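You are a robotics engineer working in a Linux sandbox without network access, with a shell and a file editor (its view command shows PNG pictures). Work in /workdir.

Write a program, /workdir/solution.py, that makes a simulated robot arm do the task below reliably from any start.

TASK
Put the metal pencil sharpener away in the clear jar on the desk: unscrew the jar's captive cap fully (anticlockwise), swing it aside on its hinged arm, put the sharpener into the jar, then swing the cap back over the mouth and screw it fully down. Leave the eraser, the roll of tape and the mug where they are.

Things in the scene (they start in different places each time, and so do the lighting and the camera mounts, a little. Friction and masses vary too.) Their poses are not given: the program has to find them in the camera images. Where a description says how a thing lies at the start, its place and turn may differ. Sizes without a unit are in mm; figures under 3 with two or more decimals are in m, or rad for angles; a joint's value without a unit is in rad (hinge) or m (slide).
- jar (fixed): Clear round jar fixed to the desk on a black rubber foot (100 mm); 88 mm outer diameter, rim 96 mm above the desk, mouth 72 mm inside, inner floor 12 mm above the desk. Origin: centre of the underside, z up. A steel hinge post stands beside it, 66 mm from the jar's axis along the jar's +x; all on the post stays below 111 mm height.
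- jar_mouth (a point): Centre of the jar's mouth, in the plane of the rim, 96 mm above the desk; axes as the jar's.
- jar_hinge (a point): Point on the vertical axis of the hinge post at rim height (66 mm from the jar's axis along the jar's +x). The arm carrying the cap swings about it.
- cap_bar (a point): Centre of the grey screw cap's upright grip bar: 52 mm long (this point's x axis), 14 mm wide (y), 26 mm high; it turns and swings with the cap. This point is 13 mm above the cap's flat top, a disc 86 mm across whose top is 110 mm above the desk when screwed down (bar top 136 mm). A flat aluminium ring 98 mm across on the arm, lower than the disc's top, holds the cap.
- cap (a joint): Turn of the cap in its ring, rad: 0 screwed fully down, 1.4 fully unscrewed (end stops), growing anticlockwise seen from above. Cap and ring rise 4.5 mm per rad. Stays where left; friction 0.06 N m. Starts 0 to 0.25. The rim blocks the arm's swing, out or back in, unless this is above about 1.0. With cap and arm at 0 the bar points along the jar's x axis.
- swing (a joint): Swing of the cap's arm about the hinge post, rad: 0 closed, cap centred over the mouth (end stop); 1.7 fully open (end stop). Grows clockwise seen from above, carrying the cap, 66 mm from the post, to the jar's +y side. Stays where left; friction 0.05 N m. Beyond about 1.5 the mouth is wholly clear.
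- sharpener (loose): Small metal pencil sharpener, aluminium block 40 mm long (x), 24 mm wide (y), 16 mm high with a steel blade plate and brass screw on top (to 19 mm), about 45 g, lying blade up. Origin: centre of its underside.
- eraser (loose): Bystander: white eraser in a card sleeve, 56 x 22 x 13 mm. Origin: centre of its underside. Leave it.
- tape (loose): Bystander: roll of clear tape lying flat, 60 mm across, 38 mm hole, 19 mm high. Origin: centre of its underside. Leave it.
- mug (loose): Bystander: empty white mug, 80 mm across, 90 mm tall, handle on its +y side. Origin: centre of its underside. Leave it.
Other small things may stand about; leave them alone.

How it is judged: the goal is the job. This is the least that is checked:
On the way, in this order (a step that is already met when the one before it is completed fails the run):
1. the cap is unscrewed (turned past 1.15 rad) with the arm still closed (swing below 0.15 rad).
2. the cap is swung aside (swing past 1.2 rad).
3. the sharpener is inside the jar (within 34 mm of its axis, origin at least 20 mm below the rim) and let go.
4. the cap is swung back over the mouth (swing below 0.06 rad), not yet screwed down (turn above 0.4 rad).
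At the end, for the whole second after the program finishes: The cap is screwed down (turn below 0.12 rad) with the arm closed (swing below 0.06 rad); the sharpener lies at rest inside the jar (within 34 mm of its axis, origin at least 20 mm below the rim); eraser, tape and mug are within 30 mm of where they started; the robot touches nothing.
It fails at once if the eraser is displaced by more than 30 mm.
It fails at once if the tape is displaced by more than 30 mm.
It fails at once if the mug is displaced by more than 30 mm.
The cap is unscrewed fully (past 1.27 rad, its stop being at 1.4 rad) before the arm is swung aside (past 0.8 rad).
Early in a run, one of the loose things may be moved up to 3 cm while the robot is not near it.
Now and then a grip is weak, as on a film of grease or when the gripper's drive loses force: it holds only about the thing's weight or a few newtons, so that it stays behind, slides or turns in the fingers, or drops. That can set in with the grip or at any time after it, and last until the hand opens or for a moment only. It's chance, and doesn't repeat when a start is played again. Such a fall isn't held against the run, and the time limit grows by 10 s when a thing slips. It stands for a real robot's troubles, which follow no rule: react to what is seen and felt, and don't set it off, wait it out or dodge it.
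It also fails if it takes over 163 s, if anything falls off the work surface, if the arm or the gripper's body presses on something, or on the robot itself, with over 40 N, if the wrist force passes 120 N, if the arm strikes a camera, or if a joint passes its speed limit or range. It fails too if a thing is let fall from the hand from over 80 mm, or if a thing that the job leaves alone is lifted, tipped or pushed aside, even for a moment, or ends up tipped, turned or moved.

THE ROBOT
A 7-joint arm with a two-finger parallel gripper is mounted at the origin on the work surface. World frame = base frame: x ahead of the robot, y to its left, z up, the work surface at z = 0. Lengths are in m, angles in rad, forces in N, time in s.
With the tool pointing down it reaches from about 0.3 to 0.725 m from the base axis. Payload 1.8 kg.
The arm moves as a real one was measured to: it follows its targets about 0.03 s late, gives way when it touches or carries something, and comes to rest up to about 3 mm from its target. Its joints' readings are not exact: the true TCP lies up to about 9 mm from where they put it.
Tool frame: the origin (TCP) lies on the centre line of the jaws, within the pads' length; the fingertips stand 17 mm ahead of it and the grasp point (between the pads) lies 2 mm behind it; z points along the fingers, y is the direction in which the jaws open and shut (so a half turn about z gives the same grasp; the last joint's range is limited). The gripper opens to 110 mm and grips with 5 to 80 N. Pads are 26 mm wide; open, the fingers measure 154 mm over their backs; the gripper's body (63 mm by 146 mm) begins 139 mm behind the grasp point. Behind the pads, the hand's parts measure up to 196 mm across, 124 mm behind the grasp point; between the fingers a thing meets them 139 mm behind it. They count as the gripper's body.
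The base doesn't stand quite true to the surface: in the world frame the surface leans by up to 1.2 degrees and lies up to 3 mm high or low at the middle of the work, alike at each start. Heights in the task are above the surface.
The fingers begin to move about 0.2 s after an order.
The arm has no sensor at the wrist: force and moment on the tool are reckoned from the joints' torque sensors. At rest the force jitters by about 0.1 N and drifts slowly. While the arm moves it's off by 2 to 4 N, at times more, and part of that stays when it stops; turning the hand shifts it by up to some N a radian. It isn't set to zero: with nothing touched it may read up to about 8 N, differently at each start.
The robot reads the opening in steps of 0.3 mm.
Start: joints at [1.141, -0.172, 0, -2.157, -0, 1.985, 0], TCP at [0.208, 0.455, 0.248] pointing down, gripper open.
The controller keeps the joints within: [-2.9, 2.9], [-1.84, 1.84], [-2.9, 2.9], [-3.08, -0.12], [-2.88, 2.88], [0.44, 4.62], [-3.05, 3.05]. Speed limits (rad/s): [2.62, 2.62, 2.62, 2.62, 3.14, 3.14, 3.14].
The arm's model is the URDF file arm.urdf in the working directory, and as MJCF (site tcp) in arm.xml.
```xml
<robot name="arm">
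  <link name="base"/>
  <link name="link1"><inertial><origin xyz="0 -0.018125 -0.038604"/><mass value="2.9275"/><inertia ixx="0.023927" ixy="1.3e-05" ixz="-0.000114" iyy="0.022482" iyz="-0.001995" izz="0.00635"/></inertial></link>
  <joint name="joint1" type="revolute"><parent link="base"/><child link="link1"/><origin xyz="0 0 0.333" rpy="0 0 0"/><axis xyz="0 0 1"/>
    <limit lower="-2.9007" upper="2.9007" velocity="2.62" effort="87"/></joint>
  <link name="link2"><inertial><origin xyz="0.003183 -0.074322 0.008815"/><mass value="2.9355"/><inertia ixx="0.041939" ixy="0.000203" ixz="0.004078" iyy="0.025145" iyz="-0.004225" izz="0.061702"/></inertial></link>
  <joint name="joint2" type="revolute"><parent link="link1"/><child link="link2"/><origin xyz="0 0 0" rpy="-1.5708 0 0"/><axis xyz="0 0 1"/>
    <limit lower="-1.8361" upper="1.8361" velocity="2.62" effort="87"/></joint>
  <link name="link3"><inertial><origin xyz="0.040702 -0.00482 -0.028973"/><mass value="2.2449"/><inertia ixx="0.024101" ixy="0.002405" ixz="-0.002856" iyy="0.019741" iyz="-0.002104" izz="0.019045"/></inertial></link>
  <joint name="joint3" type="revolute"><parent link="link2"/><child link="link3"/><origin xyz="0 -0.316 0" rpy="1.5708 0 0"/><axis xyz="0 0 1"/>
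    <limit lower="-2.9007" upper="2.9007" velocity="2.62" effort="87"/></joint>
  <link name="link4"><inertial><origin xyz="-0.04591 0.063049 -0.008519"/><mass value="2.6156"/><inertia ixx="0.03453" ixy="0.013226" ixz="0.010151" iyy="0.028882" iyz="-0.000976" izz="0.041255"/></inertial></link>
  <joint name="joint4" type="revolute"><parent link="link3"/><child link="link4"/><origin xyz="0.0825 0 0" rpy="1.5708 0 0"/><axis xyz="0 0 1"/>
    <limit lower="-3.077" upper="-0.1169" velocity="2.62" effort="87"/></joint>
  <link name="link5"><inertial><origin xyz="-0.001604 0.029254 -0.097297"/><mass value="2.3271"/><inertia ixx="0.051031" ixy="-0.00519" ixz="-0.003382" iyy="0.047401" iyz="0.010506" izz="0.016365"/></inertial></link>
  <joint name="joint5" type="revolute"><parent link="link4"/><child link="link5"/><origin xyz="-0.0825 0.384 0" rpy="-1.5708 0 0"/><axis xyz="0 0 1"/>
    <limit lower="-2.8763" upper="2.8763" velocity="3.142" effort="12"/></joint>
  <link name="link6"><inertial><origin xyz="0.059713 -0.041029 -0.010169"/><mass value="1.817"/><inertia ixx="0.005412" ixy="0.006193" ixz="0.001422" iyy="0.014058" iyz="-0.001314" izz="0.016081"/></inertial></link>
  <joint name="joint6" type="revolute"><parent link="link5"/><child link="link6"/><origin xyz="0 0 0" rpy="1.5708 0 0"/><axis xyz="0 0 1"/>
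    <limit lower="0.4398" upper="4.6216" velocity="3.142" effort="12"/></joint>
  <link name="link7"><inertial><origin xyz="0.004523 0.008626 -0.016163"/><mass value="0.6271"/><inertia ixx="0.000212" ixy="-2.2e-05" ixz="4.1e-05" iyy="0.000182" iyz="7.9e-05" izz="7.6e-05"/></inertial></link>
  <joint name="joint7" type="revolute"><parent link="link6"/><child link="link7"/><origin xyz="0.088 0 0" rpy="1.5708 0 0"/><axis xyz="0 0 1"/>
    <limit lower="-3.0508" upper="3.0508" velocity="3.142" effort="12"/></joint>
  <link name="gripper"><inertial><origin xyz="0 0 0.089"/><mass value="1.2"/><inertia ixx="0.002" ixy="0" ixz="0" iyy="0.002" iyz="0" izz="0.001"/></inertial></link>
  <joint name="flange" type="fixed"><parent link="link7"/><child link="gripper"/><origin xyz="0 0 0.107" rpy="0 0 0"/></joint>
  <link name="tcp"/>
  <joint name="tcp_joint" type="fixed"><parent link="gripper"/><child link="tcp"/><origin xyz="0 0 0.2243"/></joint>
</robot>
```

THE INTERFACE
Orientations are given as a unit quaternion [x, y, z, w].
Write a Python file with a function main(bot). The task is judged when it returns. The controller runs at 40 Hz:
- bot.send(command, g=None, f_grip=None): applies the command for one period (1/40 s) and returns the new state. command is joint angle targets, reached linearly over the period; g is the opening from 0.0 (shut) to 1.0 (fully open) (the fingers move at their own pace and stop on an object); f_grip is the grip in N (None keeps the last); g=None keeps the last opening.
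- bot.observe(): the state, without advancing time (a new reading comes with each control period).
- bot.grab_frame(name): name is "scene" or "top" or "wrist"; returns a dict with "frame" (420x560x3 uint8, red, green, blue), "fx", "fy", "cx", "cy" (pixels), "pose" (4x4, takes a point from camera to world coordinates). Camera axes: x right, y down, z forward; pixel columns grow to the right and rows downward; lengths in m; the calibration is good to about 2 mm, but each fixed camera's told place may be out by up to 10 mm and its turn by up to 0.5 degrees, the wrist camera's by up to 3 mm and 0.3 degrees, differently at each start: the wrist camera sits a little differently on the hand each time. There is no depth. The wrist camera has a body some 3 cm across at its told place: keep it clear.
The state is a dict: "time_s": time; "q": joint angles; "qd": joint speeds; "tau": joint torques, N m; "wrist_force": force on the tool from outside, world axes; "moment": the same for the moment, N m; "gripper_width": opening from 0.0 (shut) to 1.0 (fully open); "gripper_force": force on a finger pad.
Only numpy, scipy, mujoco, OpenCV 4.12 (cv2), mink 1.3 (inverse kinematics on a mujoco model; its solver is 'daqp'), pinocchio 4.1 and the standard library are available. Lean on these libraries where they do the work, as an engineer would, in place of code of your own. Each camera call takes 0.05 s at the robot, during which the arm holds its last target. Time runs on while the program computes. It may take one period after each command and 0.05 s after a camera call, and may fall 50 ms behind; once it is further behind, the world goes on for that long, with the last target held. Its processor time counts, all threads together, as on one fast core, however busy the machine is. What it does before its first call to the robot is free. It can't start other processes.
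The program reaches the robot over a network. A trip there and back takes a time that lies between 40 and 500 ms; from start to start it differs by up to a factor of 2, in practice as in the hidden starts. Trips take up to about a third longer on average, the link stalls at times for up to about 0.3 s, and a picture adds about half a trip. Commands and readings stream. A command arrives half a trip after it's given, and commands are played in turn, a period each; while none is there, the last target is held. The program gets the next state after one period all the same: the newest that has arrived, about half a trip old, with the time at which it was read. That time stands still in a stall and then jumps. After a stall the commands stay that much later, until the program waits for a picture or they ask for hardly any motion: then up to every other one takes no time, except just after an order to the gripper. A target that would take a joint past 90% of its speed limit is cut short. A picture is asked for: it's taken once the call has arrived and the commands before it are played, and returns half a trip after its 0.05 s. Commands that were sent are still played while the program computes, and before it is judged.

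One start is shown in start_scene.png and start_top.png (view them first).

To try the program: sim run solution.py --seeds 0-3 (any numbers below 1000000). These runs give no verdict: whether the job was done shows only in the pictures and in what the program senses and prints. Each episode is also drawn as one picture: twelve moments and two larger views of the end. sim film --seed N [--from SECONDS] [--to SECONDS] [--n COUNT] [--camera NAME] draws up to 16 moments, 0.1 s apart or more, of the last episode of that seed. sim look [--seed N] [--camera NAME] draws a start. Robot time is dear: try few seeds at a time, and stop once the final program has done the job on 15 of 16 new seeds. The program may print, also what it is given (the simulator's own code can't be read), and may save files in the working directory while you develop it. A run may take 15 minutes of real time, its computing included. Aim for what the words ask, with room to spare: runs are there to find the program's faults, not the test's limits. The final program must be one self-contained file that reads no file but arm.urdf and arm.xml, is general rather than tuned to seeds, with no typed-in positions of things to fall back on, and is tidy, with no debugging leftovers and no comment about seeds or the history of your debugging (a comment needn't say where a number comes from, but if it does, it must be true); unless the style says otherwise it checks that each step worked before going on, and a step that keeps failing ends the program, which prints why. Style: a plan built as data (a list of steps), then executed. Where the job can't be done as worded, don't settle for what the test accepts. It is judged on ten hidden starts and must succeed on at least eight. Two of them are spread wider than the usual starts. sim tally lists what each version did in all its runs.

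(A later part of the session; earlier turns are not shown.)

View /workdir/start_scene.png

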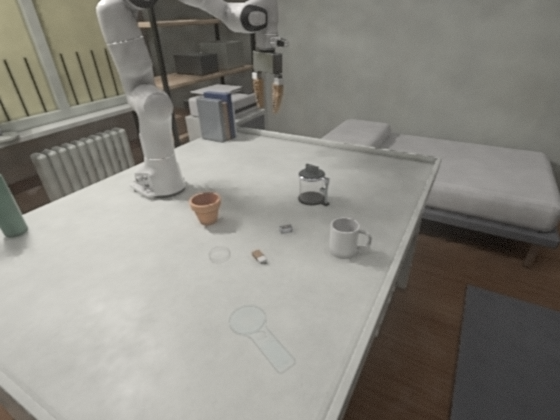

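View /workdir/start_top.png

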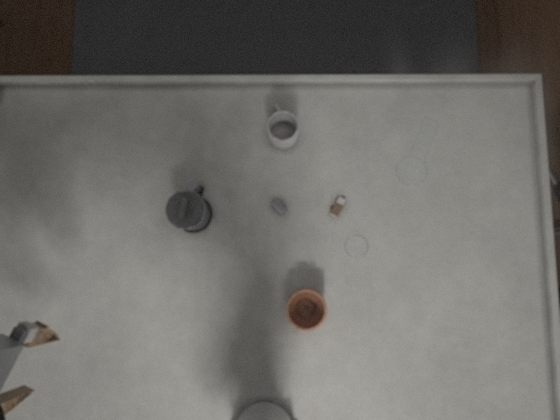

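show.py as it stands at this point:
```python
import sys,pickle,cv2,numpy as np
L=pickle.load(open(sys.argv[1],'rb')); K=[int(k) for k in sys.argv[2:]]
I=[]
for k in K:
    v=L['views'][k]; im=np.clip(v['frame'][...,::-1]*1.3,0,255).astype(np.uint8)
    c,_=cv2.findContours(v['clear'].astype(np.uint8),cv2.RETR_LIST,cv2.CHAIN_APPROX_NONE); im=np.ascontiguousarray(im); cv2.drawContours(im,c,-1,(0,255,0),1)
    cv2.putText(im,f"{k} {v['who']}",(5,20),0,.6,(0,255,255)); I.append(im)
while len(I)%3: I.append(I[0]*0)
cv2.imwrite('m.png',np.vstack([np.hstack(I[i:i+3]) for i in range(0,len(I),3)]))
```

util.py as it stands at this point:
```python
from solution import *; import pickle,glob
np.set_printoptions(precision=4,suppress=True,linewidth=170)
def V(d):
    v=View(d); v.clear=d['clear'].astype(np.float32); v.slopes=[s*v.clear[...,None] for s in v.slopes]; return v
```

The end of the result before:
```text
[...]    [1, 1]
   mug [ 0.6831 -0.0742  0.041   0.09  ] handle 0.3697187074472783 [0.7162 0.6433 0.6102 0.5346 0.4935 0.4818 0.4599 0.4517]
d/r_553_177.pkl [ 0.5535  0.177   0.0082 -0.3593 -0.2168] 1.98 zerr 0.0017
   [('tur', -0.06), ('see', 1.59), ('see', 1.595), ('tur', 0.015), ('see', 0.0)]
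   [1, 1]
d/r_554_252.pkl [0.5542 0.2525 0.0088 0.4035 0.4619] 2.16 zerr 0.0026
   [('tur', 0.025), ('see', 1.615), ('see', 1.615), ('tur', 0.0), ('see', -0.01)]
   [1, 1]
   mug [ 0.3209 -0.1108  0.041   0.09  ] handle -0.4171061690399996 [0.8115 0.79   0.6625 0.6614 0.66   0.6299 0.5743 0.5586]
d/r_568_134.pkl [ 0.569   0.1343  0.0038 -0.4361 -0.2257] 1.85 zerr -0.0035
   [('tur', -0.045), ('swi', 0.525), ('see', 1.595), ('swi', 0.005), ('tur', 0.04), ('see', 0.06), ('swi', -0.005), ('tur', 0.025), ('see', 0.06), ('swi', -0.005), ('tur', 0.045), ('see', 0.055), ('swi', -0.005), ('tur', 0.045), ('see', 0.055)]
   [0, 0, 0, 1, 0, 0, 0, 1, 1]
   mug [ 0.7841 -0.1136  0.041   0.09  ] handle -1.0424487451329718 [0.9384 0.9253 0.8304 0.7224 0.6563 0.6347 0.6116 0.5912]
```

```bash
cd /workdir; rm d/r_*; cat solution.py devtail.py > dev.py; sim run dev.py --seeds 0,42,32,30 | grep -v "find_jar t\|look_ahead\|withdraw t"
```

```text
seed 0: ran (70.38 s, 0.46 s of it while the program computed)
  peaks (forces smoothed over 0.04 s; joint_speed as a share of its limit): {'wrist_N': 12.25, 'joint_speed': 0.66}
  printed:
           wrist_camera_shift (array([ 0.0008, -0.0019,  0.001 ]), np.float64(2.5270044803619385))
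       0.0 s  done: survey the desk
           fit_closed_cap (array([ 0.569 ,  0.1344,  0.003 , -0.4468, -0.2327]), np.float64(1.7876060009002686))
           fit_closed_cap (array([ 0.569 ,  0.1341,  0.0041, -0.4138, -0.222 ]), np.float64(1.8643251657485962))
       8.2 s  done: find the jar
        #2 grip_bar t=11.3 z=0.1392 dev=[-0.7  0.1 -0.9] F=[ 2.7 -4.5  1. ] t7=-0.41 w=11.9
        #3 turn_cap_to_stop t=14.9 z=0.1449 dev=[-2.   0.2 -0.6] F=[-3.8  1.   1.2] t7=-1.19 w=12.4
      15.4 s  done: unscrew the cap
        #4 swing_cap t=17.7 z=0.1454 dev=[-2.  -0.3 -0.1] F=[-0.8 -2.3  0. ] t7=-0.12 w=11.9
           held swing 0.540
        #5 see_cap t=22.6 z=0.1795 dev=[ 0.3 -0.1 -0.5] F=[ 2.6 -4.3 -0.6] t7=-0.14 w=110.1
           cap swing 1.620 turn 1.350 off [-0.2  0.3]
      22.6 s  done: swing the cap aside
           fit_sharpener_by_screw Block(pose=array([ 0.7106, -0.0849,  0.0084, -1.626 ]), size=(0.04, 0.024, 0.016))
           mug_obstacles [[0.784, -0.113, 0.041, 0.09], [0.804, -0.159, 0.008, 0.078], [0.81, -0.172, 0.008, 0.078]]
           coloured_obstacles 0
           tape_obstacles []
           choose_grasp Grasp(xy=array([ 0.7106, -0.0849]), yaw=np.float64(-0.055249751714649964), width=0.04, opening=np.float64(0.056), clearance=np.float64(0.020961662603791224))
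      31.4 s  done: find the sharpener
        #9 touch_down t=35.8 z=0.0269 dev=[-1.   0.1  6.5] F=[ 0.5 -2.8 13.4] t7=-0.37 w=55.9
        #10 pick_up t=38.7 z=0.0558 dev=[-1.   0.1 -1.1] F=[ 3.1 -3.4 -0.5] t7=-0.38 w=37.6
      38.7 s  done: pick up the sharpener
        #11 carry t=42.8 z=0.1793 dev=[-0.5 -0.4 -0.7] F=[ 3.7 -4.  -2. ] t7=-0.29 w=37.6
      42.8 s  done: carry it to the jar
        #12 touch_down t=46.3 z=0.0912 dev=[-0.7  0.2  6.5] F=[-0.2 -4.2 11.8] t7=-0.18 w=37.6
        #13 look_into_jar t=50.2 z=0.1796 dev=[ 0.2 -0.3 -0.4] F=[ 3.3 -3.5 -0.7] t7=-0.40 w=44.6
           lies_in_jar True
      50.2 s  done: put it in the jar
        #14 grip_bar t=53.4 z=0.1441 dev=[-0.8 -1.1 -1.2] F=[ 0.7 -8.2 -2.5] t7=-0.21 w=11.9
        #15 swing_cap t=58.0 z=0.1433 dev=[-1.6  1.6 -2.2] F=[-1.7  3.7 -1.5] t7=-0.43 w=11.9
           held swing 0.000
      58.0 s  done: swing the cap back
        #16 turn_cap_to_stop t=61.9 z=0.1369 dev=[-0.2  8.4 -2.3] F=[ 5.7  1.5 -5.8] t7=0.41 w=12.1
        #17 see_cap t=65.3 z=0.1795 dev=[-0.5  0.4 -0.5] F=[ 2.2 -6.   1. ] t7=-0.14 w=110.1
           cap swing 0.005 turn -0.030 off [-0.7 -0.5]
      65.3 s  done: screw the cap down
      68.5 s  done: withdraw
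    d/r_569_134.pkl
seed 42: ran (67.08 s, 0.68 s of it while the program computed)
  peaks (forces smoothed over 0.04 s; joint_speed as a share of its limit): {'wrist_N': 11.23, 'joint_speed': 0.57}
  printed:
           wrist_camera_shift (array([-0.0008, -0.0002,  0.0001]), np.float64(2.325892925262451))
       0.0 s  done: survey the desk
           fit_closed_cap (array([0.5347, 0.0391, 0.003 , 0.179 , 0.2248]), np.float64(1.7920286655426025))
           fit_closed_cap (array([0.5345, 0.0386, 0.0043, 0.1816, 0.224 ]), np.float64(1.8761060237884521))
       8.3 s  done: find the jar
        #2 grip_bar t=11.4 z=0.1393 dev=[-0.9 -0.1 -0.9] F=[ 0.7 -1.7  1.2] t7=-0.98 w=11.9
        #3 turn_cap_to_stop t=15.1 z=0.1459 dev=[-2.3 -0.6 -0.5] F=[-0.7 -2.1  2. ] t7=-1.03 w=12.4
      15.4 s  done: unscrew the cap
        #4 swing_cap t=17.9 z=0.1459 dev=[-2.4 -1.  -0.5] F=[-3.1 -1.9  0.3] t7=-0.09 w=11.9
           held swing 0.545
        #5 see_cap t=22.9 z=0.1793 dev=[-0.2 -0.  -0.7] F=[-0.4 -1.2 -0.7] t7=-0.92 w=110.1
           cap swing 1.635 turn 1.361 off [ 0.3 -0.4]
      22.9 s  done: swing the cap aside
           fit_sharpener_by_screw Block(pose=array([ 0.6184, -0.1518,  0.007 ,  1.1594]), size=(0.04, 0.024, 0.016))
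           mug_obstacles [[0.683, -0.075, 0.041, 0.09], [0.732, -0.069, 0.008, 0.078], [0.746, -0.067, 0.008, 0.078]]
           coloured_obstacles 60
           tape_obstacles []
           choose_grasp Grasp(xy=array([ 0.6184, -0.1518]), yaw=np.float64(1.1594262404813993), width=0.024, opening=np.float64(0.04), clearance=np.float64(0.04190921097060465))
      27.4 s  done: find the sharpener
        #8 touch_down t=32.8 z=0.0248 dev=[-0.8  0.1  5.8] F=[-1.2  0.7 11.3] t7=-0.03 w=40.0
        #9 pick_up t=35.8 z=0.0538 dev=[-1.1  0.1 -1. ] F=[ 1.3 -0.2 -1.2] t7=-0.06 w=21.7
      35.8 s  done: pick up the sharpener
        #10 carry t=39.5 z=0.1792 dev=[-0.6 -0.8 -0.8] F=[ 1.7 -1.8 -0. ] t7=-0.52 w=21.7
      39.5 s  done: carry it to the jar
        #11 touch_down t=43.6 z=0.0710 dev=[-2.3 -0.3  4.1] F=[-3.3 -0.6  9.5] t7=-0.32 w=21.7
        #12 look_into_jar t=47.8 z=0.1792 dev=[-1.  -0.4 -0.8] F=[ 2.4 -1.2  0.1] t7=-0.50 w=28.6
           lies_in_jar True
      47.8 s  done: put it in the jar
        #13 grip_bar t=51.5 z=0.1453 dev=[-0.7  0.2 -0.9] F=[ 1.4 -2.7  1.2] t7=-0.78 w=11.9
        #14 swing_cap t=56.0 z=0.1448 dev=[-2.8  2.1 -1.6] F=[-1.8  4.3 -0.4] t7=0.49 w=11.9
           held swing 0.005
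      56.0 s  done: swing the cap back
        #15 turn_cap_to_stop t=59.9 z=0.1379 dev=[-3.7  7.9 -2.1] F=[-3.   5.7 -0.7] t7=-0.26 w=12.1
        #16 see_cap t=63.4 z=0.1794 dev=[-0.   0.6 -0.6] F=[ 2.  -2.3  0.4] t7=-0.68 w=110.1
           cap swing -0.010 turn 0.001 off [-0.5  0.2]
      63.4 s  done: screw the cap down
      65.2 s  done: withdraw
    d/r_534_38.pkl
seed 32: ran (68.44 s, 0.5 s of it while the program computed)
  peaks (forces smoothed over 0.04 s; joint_speed as a share of its limit): {'wrist_N': 15.93, 'joint_speed': 0.47}
  printed:
           wrist_camera_shift (array([-0.0012, -0.0003,  0.0008]), np.float64(2.6202585697174072))
       0.0 s  done: survey the desk
           fit_closed_cap (array([ 0.5257,  0.0209,  0.003 , -0.1585,  0.0118]), np.float64(1.7591919898986816))
           fit_closed_cap (array([ 0.5258,  0.0209,  0.0009, -0.1537,  0.0186]), np.float64(1.9112980365753174))
       6.7 s  done: find the jar
        #2 grip_bar t=9.9 z=0.1363 dev=[-1.   0.9 -0.6] F=[-1.6  0.5  0.9] t7=-0.13 w=11.9
        #3 turn_cap_to_stop t=13.5 z=0.1422 dev=[-1.6 -0.2 -0.2] F=[-2.9  0.3  1.1] t7=-1.06 w=12.4
      14.0 s  done: unscrew the cap
        #4 swing_cap t=16.2 z=0.1424 dev=[-2.6 -0.3 -0. ] F=[-5.2  0.1  0.8] t7=0.01 w=11.9
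           held swing 0.545
        #5 see_cap t=21.3 z=0.1795 dev=[ 0.   0.9 -0.5] F=[-2.5  1.2  0.2] t7=0.01 w=110.1
           cap swing 1.585 turn 1.318 off [3.7 3. ]
      21.3 s  done: swing the cap aside
           fit_sharpener_by_screw Block(pose=array([ 0.5066, -0.2477,  0.0044, -3.1454]), size=(0.04, 0.024, 0.016))
           mug_obstacles []
           coloured_obstacles 60
           tape_obstacles [[0.387, -0.129, 0.031, 0.019]]
           choose_grasp Grasp(xy=array([ 0.5066, -0.2477]), yaw=np.float64(-3.1454383596796283), width=0.024, opening=np.float64(0.04), clearance=np.float64(0.012218254593066948))
      28.4 s  done: find the sharpener
        #9 touch_down t=32.9 z=0.0219 dev=[-0.7  0.7  5.5] F=[-3.6  1.  12.5] t7=0.02 w=40.0
        #10 pick_up t=35.8 z=0.0511 dev=[-1.1  0.7 -0.8] F=[-1.5  0.7  0.8] t7=0.11 w=21.7
      35.8 s  done: pick up the sharpener
        #11 carry t=40.0 z=0.1792 dev=[-1.4 -0.7 -0.8] F=[-1.6 -1.1 -0.1] t7=-0.22 w=21.7
      40.0 s  done: carry it to the jar
        #12 touch_down t=44.0 z=0.0705 dev=[-1.   1.1  7.4] F=[-6.5  2.1 15.2] t7=0.02 w=21.7
        #13 look_into_jar t=49.7 z=0.1795 dev=[ 0.   0.  -0.5] F=[-1.8  0.8  0.2] t7=0.23 w=28.6
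           lies_in_jar True
      49.7 s  done: put it in the jar
        #14 grip_bar t=52.9 z=0.1414 dev=[-1.2 -1.9 -0.7] F=[-2.7 -0.3  0.1] t7=0.04 w=11.9
        #15 swing_cap t=57.5 z=0.1408 dev=[-1.4  2.2 -1.7] F=[-0.7  2.4 -1.8] t7=-0.39 w=11.9
           held swing 0.015
      57.5 s  done: swing the cap back
        #16 turn_cap_to_stop t=61.3 z=0.1343 dev=[-1.8  9.6 -1.9] F=[-1.9  9.8 -4.9] t7=0.82 w=12.4
        #17 see_cap t=64.9 z=0.1793 dev=[ 0.1  0.6 -0.7] F=[-1.8 -0.2 -0.3] t7=0.10 w=110.1
           cap swing 0.005 turn -0.004 off [-0.  -0.2]
      64.9 s  done: screw the cap down
      66.6 s  done: withdraw
    d/r_525_20.pkl
seed 30: ran (66.63 s, 0.41 s of it while the program computed)
  peaks (forces smoothed over 0.04 s; joint_speed as a share of its limit): {'wrist_N': 11.57, 'joint_speed': 0.57}
  printed:
           wrist_camera_shift (array([ 0.0007, -0.0008, -0.0018]), np.float64(2.5780446529388428))
       0.0 s  done: survey the desk
           fit_closed_cap (array([0.4665, 0.0352, 0.003 , 0.0774, 0.2933]), np.float64(2.115988254547119))
           fit_closed_cap (array([0.4662, 0.0348, 0.0058, 0.0854, 0.287 ]), np.float64(2.16933012008667))
       8.0 s  done: find the jar
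        #2 grip_bar t=11.0 z=0.1409 dev=[-1.1 -0.1 -0.9] F=[-1.9  1.1  2.6] t7=0.01 w=11.6
        #3 turn_cap_to_stop t=14.5 z=0.1467 dev=[-2.3 -0.3 -0.5] F=[-4.7  0.4  0.4] t7=-0.57 w=12.1
      14.9 s  done: unscrew the cap
        #4 swing_cap t=17.3 z=0.1468 dev=[-2.7 -0.7 -0.4] F=[-4.4 -0.5  1. ] t7=0.41 w=11.9
           held swing 0.545
        #5 see_cap t=22.1 z=0.1792 dev=[-0.4  0.8 -0.8] F=[ 1.6  1.  -0.2] t7=-0.59 w=110.1
           cap swing 1.655 turn 1.350 off [-0.4 -0.5]
      22.1 s  done: swing the cap aside
           fit_sharpener_by_screw Block(pose=array([0.6043, 0.0042, 0.0067, 1.3619]), size=(0.04, 0.024, 0.016))
           mug_obstacles [[0.462, 0.036, 0.041, 0.09], [0.512, 0.036, 0.008, 0.078], [0.526, 0.036, 0.008, 0.078], [0.529, 0.13, 0.041, 0.09], [0.521, 0.081, 0.008, 0.078], [0.519, 0.067, 0.008, 0.078]]
           coloured_obstacles 0
           tape_obstacles [[0.65, 0.034, 0.031, 0.019]]
           choose_grasp Grasp(xy=array([ 0.6027, -0.0037]), yaw=np.float64(1.3619117725132057), width=0.024, opening=np.float64(0.04), clearance=np.float64(0.0036017579391428786))
      27.6 s  done: find the sharpener
        #9 touch_down t=32.9 z=0.0243 dev=[-0.8 -0.   5.6] F=[-3.7  1.2 11. ] t7=0.17 w=40.0
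        #10 pick_up t=35.8 z=0.0535 dev=[-1.1 -0.1 -0.8] F=[-2.   0.6 -0.8] t7=0.29 w=21.7
      35.8 s  done: pick up the sharpener
        #11 carry t=39.1 z=0.1793 dev=[-1.4 -0.6 -0.7] F=[-0.3  0.5  0.4] t7=0.48 w=21.7
      39.1 s  done: carry it to the jar
        #12 touch_down t=43.3 z=0.0705 dev=[-2.6 -0.4  2.7] F=[-7.1  2.1  9.8] t7=0.42 w=21.7
        #13 look_into_jar t=47.4 z=0.1796 dev=[-0.9 -0.4 -0.4] F=[-2.1  0.9 -0.5] t7=0.16 w=28.6
           lies_in_jar True
      47.4 s  done: put it in the jar
        #14 grip_bar t=51.3 z=0.1461 dev=[-0.7  0.7 -0.9] F=[ 0.8  0.  -1. ] t7=-0.47 w=11.9
        #15 swing_cap t=55.8 z=0.1454 dev=[-2.4  2.9 -1.8] F=[-3.2  7.6 -2. ] t7=-0.29 w=11.9
           held swing 0.015
      55.8 s  done: swing the cap back
        #16 turn_cap_to_stop t=59.6 z=0.1387 dev=[-2.6  8.1 -2.2] F=[ 0.3 10.1 -4.2] t7=0.20 w=12.1
        #17 see_cap t=63.0 z=0.1794 dev=[-0.1  0.5 -0.6] F=[-1.1  0.2 -1. ] t7=0.04 w=110.1
           cap swing -0.015 turn -0.024 off [ 0.6 -0.1]
      63.0 s  done: screw the cap down
      64.8 s  done: withdraw
    d/r_466_34.pkl
seed 0 drawn, picture: /workdir/pics/film_14_0.png
seed 30 drawn, picture: /workdir/pics/film_14_30.png
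seed 32 drawn, picture: /workdir/pics/film_14_32.png
seed 42 drawn, picture: /workdir/pics/film_14_42.png
4 run
```

```bash
cd /workdir; python show.py d/r_466_34.pkl 6 7 8 9 10 13; cp m.png m2.png;  python show.py d/r_525_20.pkl 0 1 5 7 8 9; python -c "
import cv2,numpy as np
cv2.imwrite('m.png',np.vstack([cv2.imread('m2.png'),cv2.imread('m.png')]))"
```

View /workdir/m.png

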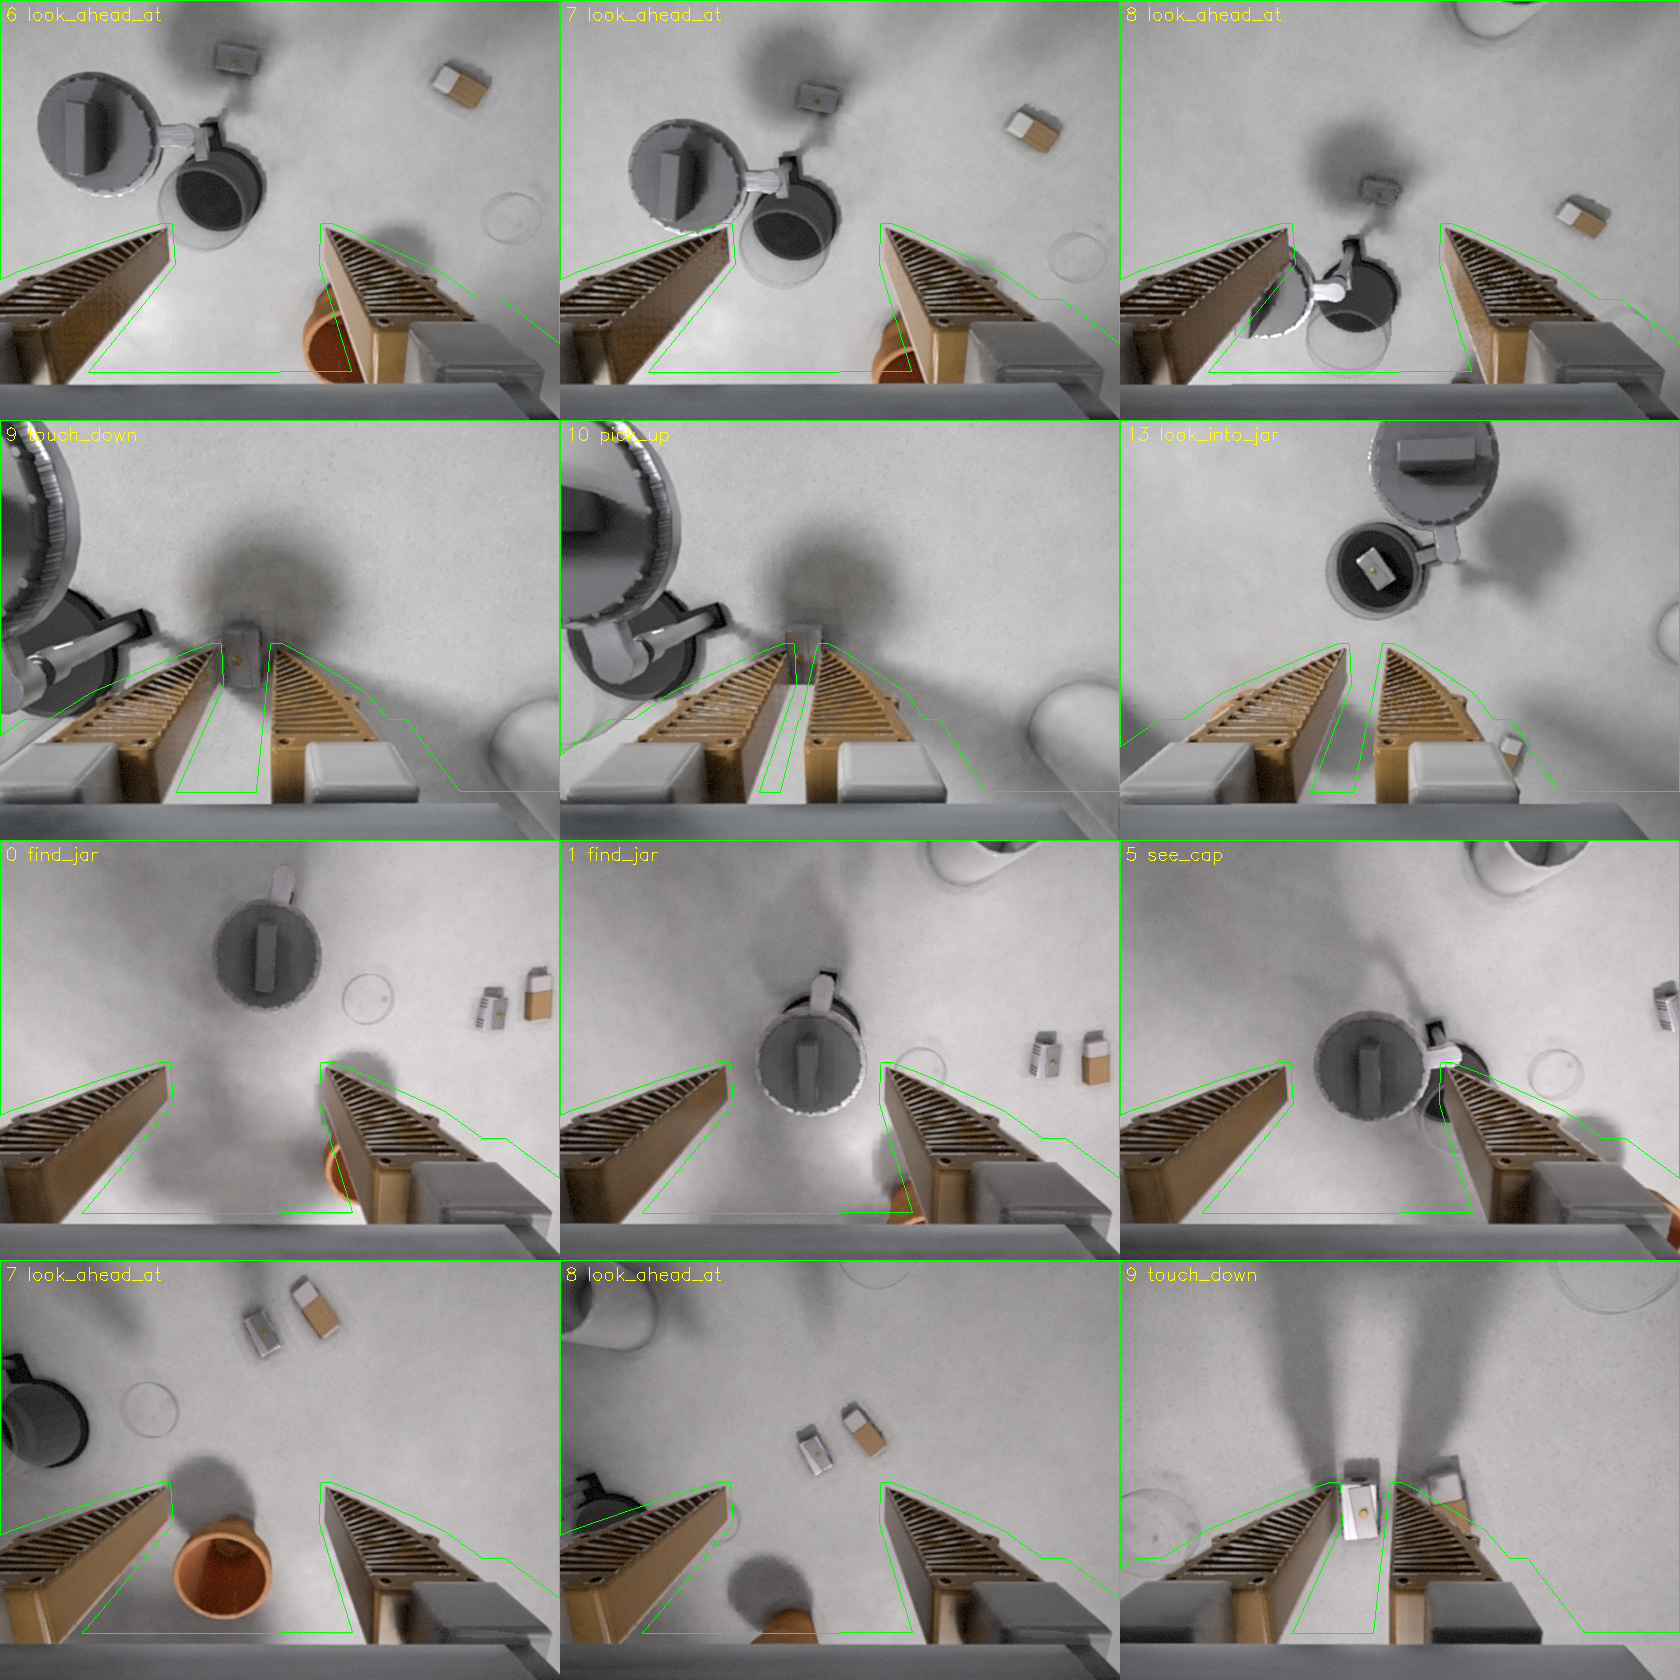

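```bash
cd /workdir; cat > t11.py <<'E'
from util import *
for fn in sorted(glob.glob('d/r_*')):
    L=pickle.load(open(fn,'rb')); b=L['block'][0]; print(fn,b)
    ks=[k for k,d in enumerate(L['views']) if d['who']=='look_ahead_at']; vs=[V(L['views'][k]) for k in ks[-2:]]
    for v in vs:
        p=Patch(b,.02,.001); plan,seen=p.resample(v,warmth(v),b[2]+.019); a=p.spot_contrast(plan,.0026,.006,.01); r,_=p.polar(.012)
        w=cv2.dilate(cv2.blur(plan,(5,5)),((r>.008)&(r<.012)).astype(np.uint8)); i=np.argmax(a); print('  screw',a.flat[i].round(2),w.flat[i].round(2))
    print('  rect',match(vs,rectangle(*SHARPENER),b), 'grey',np.round(find_grey_spots(vs[0],b,.2,b[2]),3).tolist())
    t=fit_tumbled_sharpener(vs,b,b[2]); print('  tumbled',t)
    p=Patch(b,.33,.0012); sc=p.circle_score(vs,.03,b[2]+.019)+p.circle_score(vs,.03,b[2])
    dk=np.mean([p.spot_contrast(p.resample(v,-v.log.mean(-1),b[2]+.008)[0],.022,.036,.044,skip=3) for v in vs],0)
    print('  ',[(x.round(3).tolist(),round(float(s),2),round(float(dk[p.distance(x)<1e-4][0]),2)) for x,s in p.peaks(sc,.4,9,.03)])
E
python t11.py
```

```text
d/r_466_34.pkl [0.6043 0.0042 0.0067 1.3619]
  screw 0.26 0.0
  screw 0.25 0.01
  rect [1.7372] grey [[0.53, 0.15], [0.532, 0.026], [0.602, -0.004], [0.486, 0.084]]
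  tumbled Block(pose=array([0.6043, 0.0041, 0.0067, 1.3649]), size=(0.04, 0.024, 0.016))
   [([0.615, 0.007], 0.7, 0.28), ([0.429, -0.301], 0.7, -0.15), ([0.478, 0.01], 0.63, 0.18), ([0.65, 0.034], 0.53, 0.12), ([0.571, -0.224], 0.52, 0.23), ([0.794, -0.107], 0.46, -0.05), ([0.526, 0.157], 0.45, 0.45), ([0.501, 0.068], 0.41, -0.58), ([0.484, 0.116], 0.41, -0.28)]
d/r_525_20.pkl [ 0.5066 -0.2477  0.0044 -3.1454]
  screw 0.3 0.01
  screw 0.23 0.01
  rect [1.9006] grey [[0.507, -0.246], [0.413, -0.132], [0.531, -0.306], [0.491, -0.126]]
  tumbled Block(pose=array([ 0.5066, -0.2477,  0.0044, -0.0001]), size=(0.04, 0.024, 0.016))
   [([0.49, -0.1], 1.31, 0.08), ([0.537, 0.001], 0.71, -0.03), ([0.312, -0.112], 0.7, 0.25), ([0.513, -0.257], 0.68, 0.2), ([0.385, -0.129], 0.63, 0.07), ([0.721, -0.133], 0.63, -0.08), ([0.501, -0.295], 0.6, 0.12), ([0.352, -0.037], 0.5, -0.31)]
d/r_534_38.pkl [ 0.6184 -0.1518  0.007   1.1594]
  screw 0.25 -0.01
  screw 0.22 -0.01
  rect [1.798] grey [[0.62, -0.16], [0.596, 0.034], [0.568, -0.01], [0.524, 0.048]]
  tumbled Block(pose=array([ 0.6184, -0.1518,  0.007 ,  1.1592]), size=(0.04, 0.024, 0.016))
   [([0.563, -0.225], 0.89, 0.25), ([0.693, -0.062], 0.88, 0.15), ([0.528, 0.013], 0.87, 0.06), ([0.624, -0.158], 0.78, 0.32), ([0.329, -0.113], 0.67, 0.12), ([0.464, -0.297], 0.64, 0.07), ([0.612, 0.001], 0.52, -0.16), ([0.686, -0.161], 0.42, -0.05)]
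d/r_569_134.pkl [ 0.7106 -0.0849  0.0084 -1.626 ]
  screw 0.26 -0.0
  screw 0.26 -0.01
  rect [1.9305] grey [[0.631, 0.115], [0.713, -0.085], [0.819, -0.091], [0.791, -0.157]]
  tumbled Block(pose=array([ 0.7108, -0.0832,  0.0084,  1.5055]), size=(0.04, 0.024, 0.016))
   [([0.785, -0.114], 1.2, 0.01), ([0.467, -0.08], 0.9, 0.06), ([0.713, -0.081], 0.71, 0.26), ([0.582, 0.111], 0.51, 0.18), ([0.664, -0.384], 0.43, -0.01), ([0.879, -0.033], 0.41, -0.09)]
```

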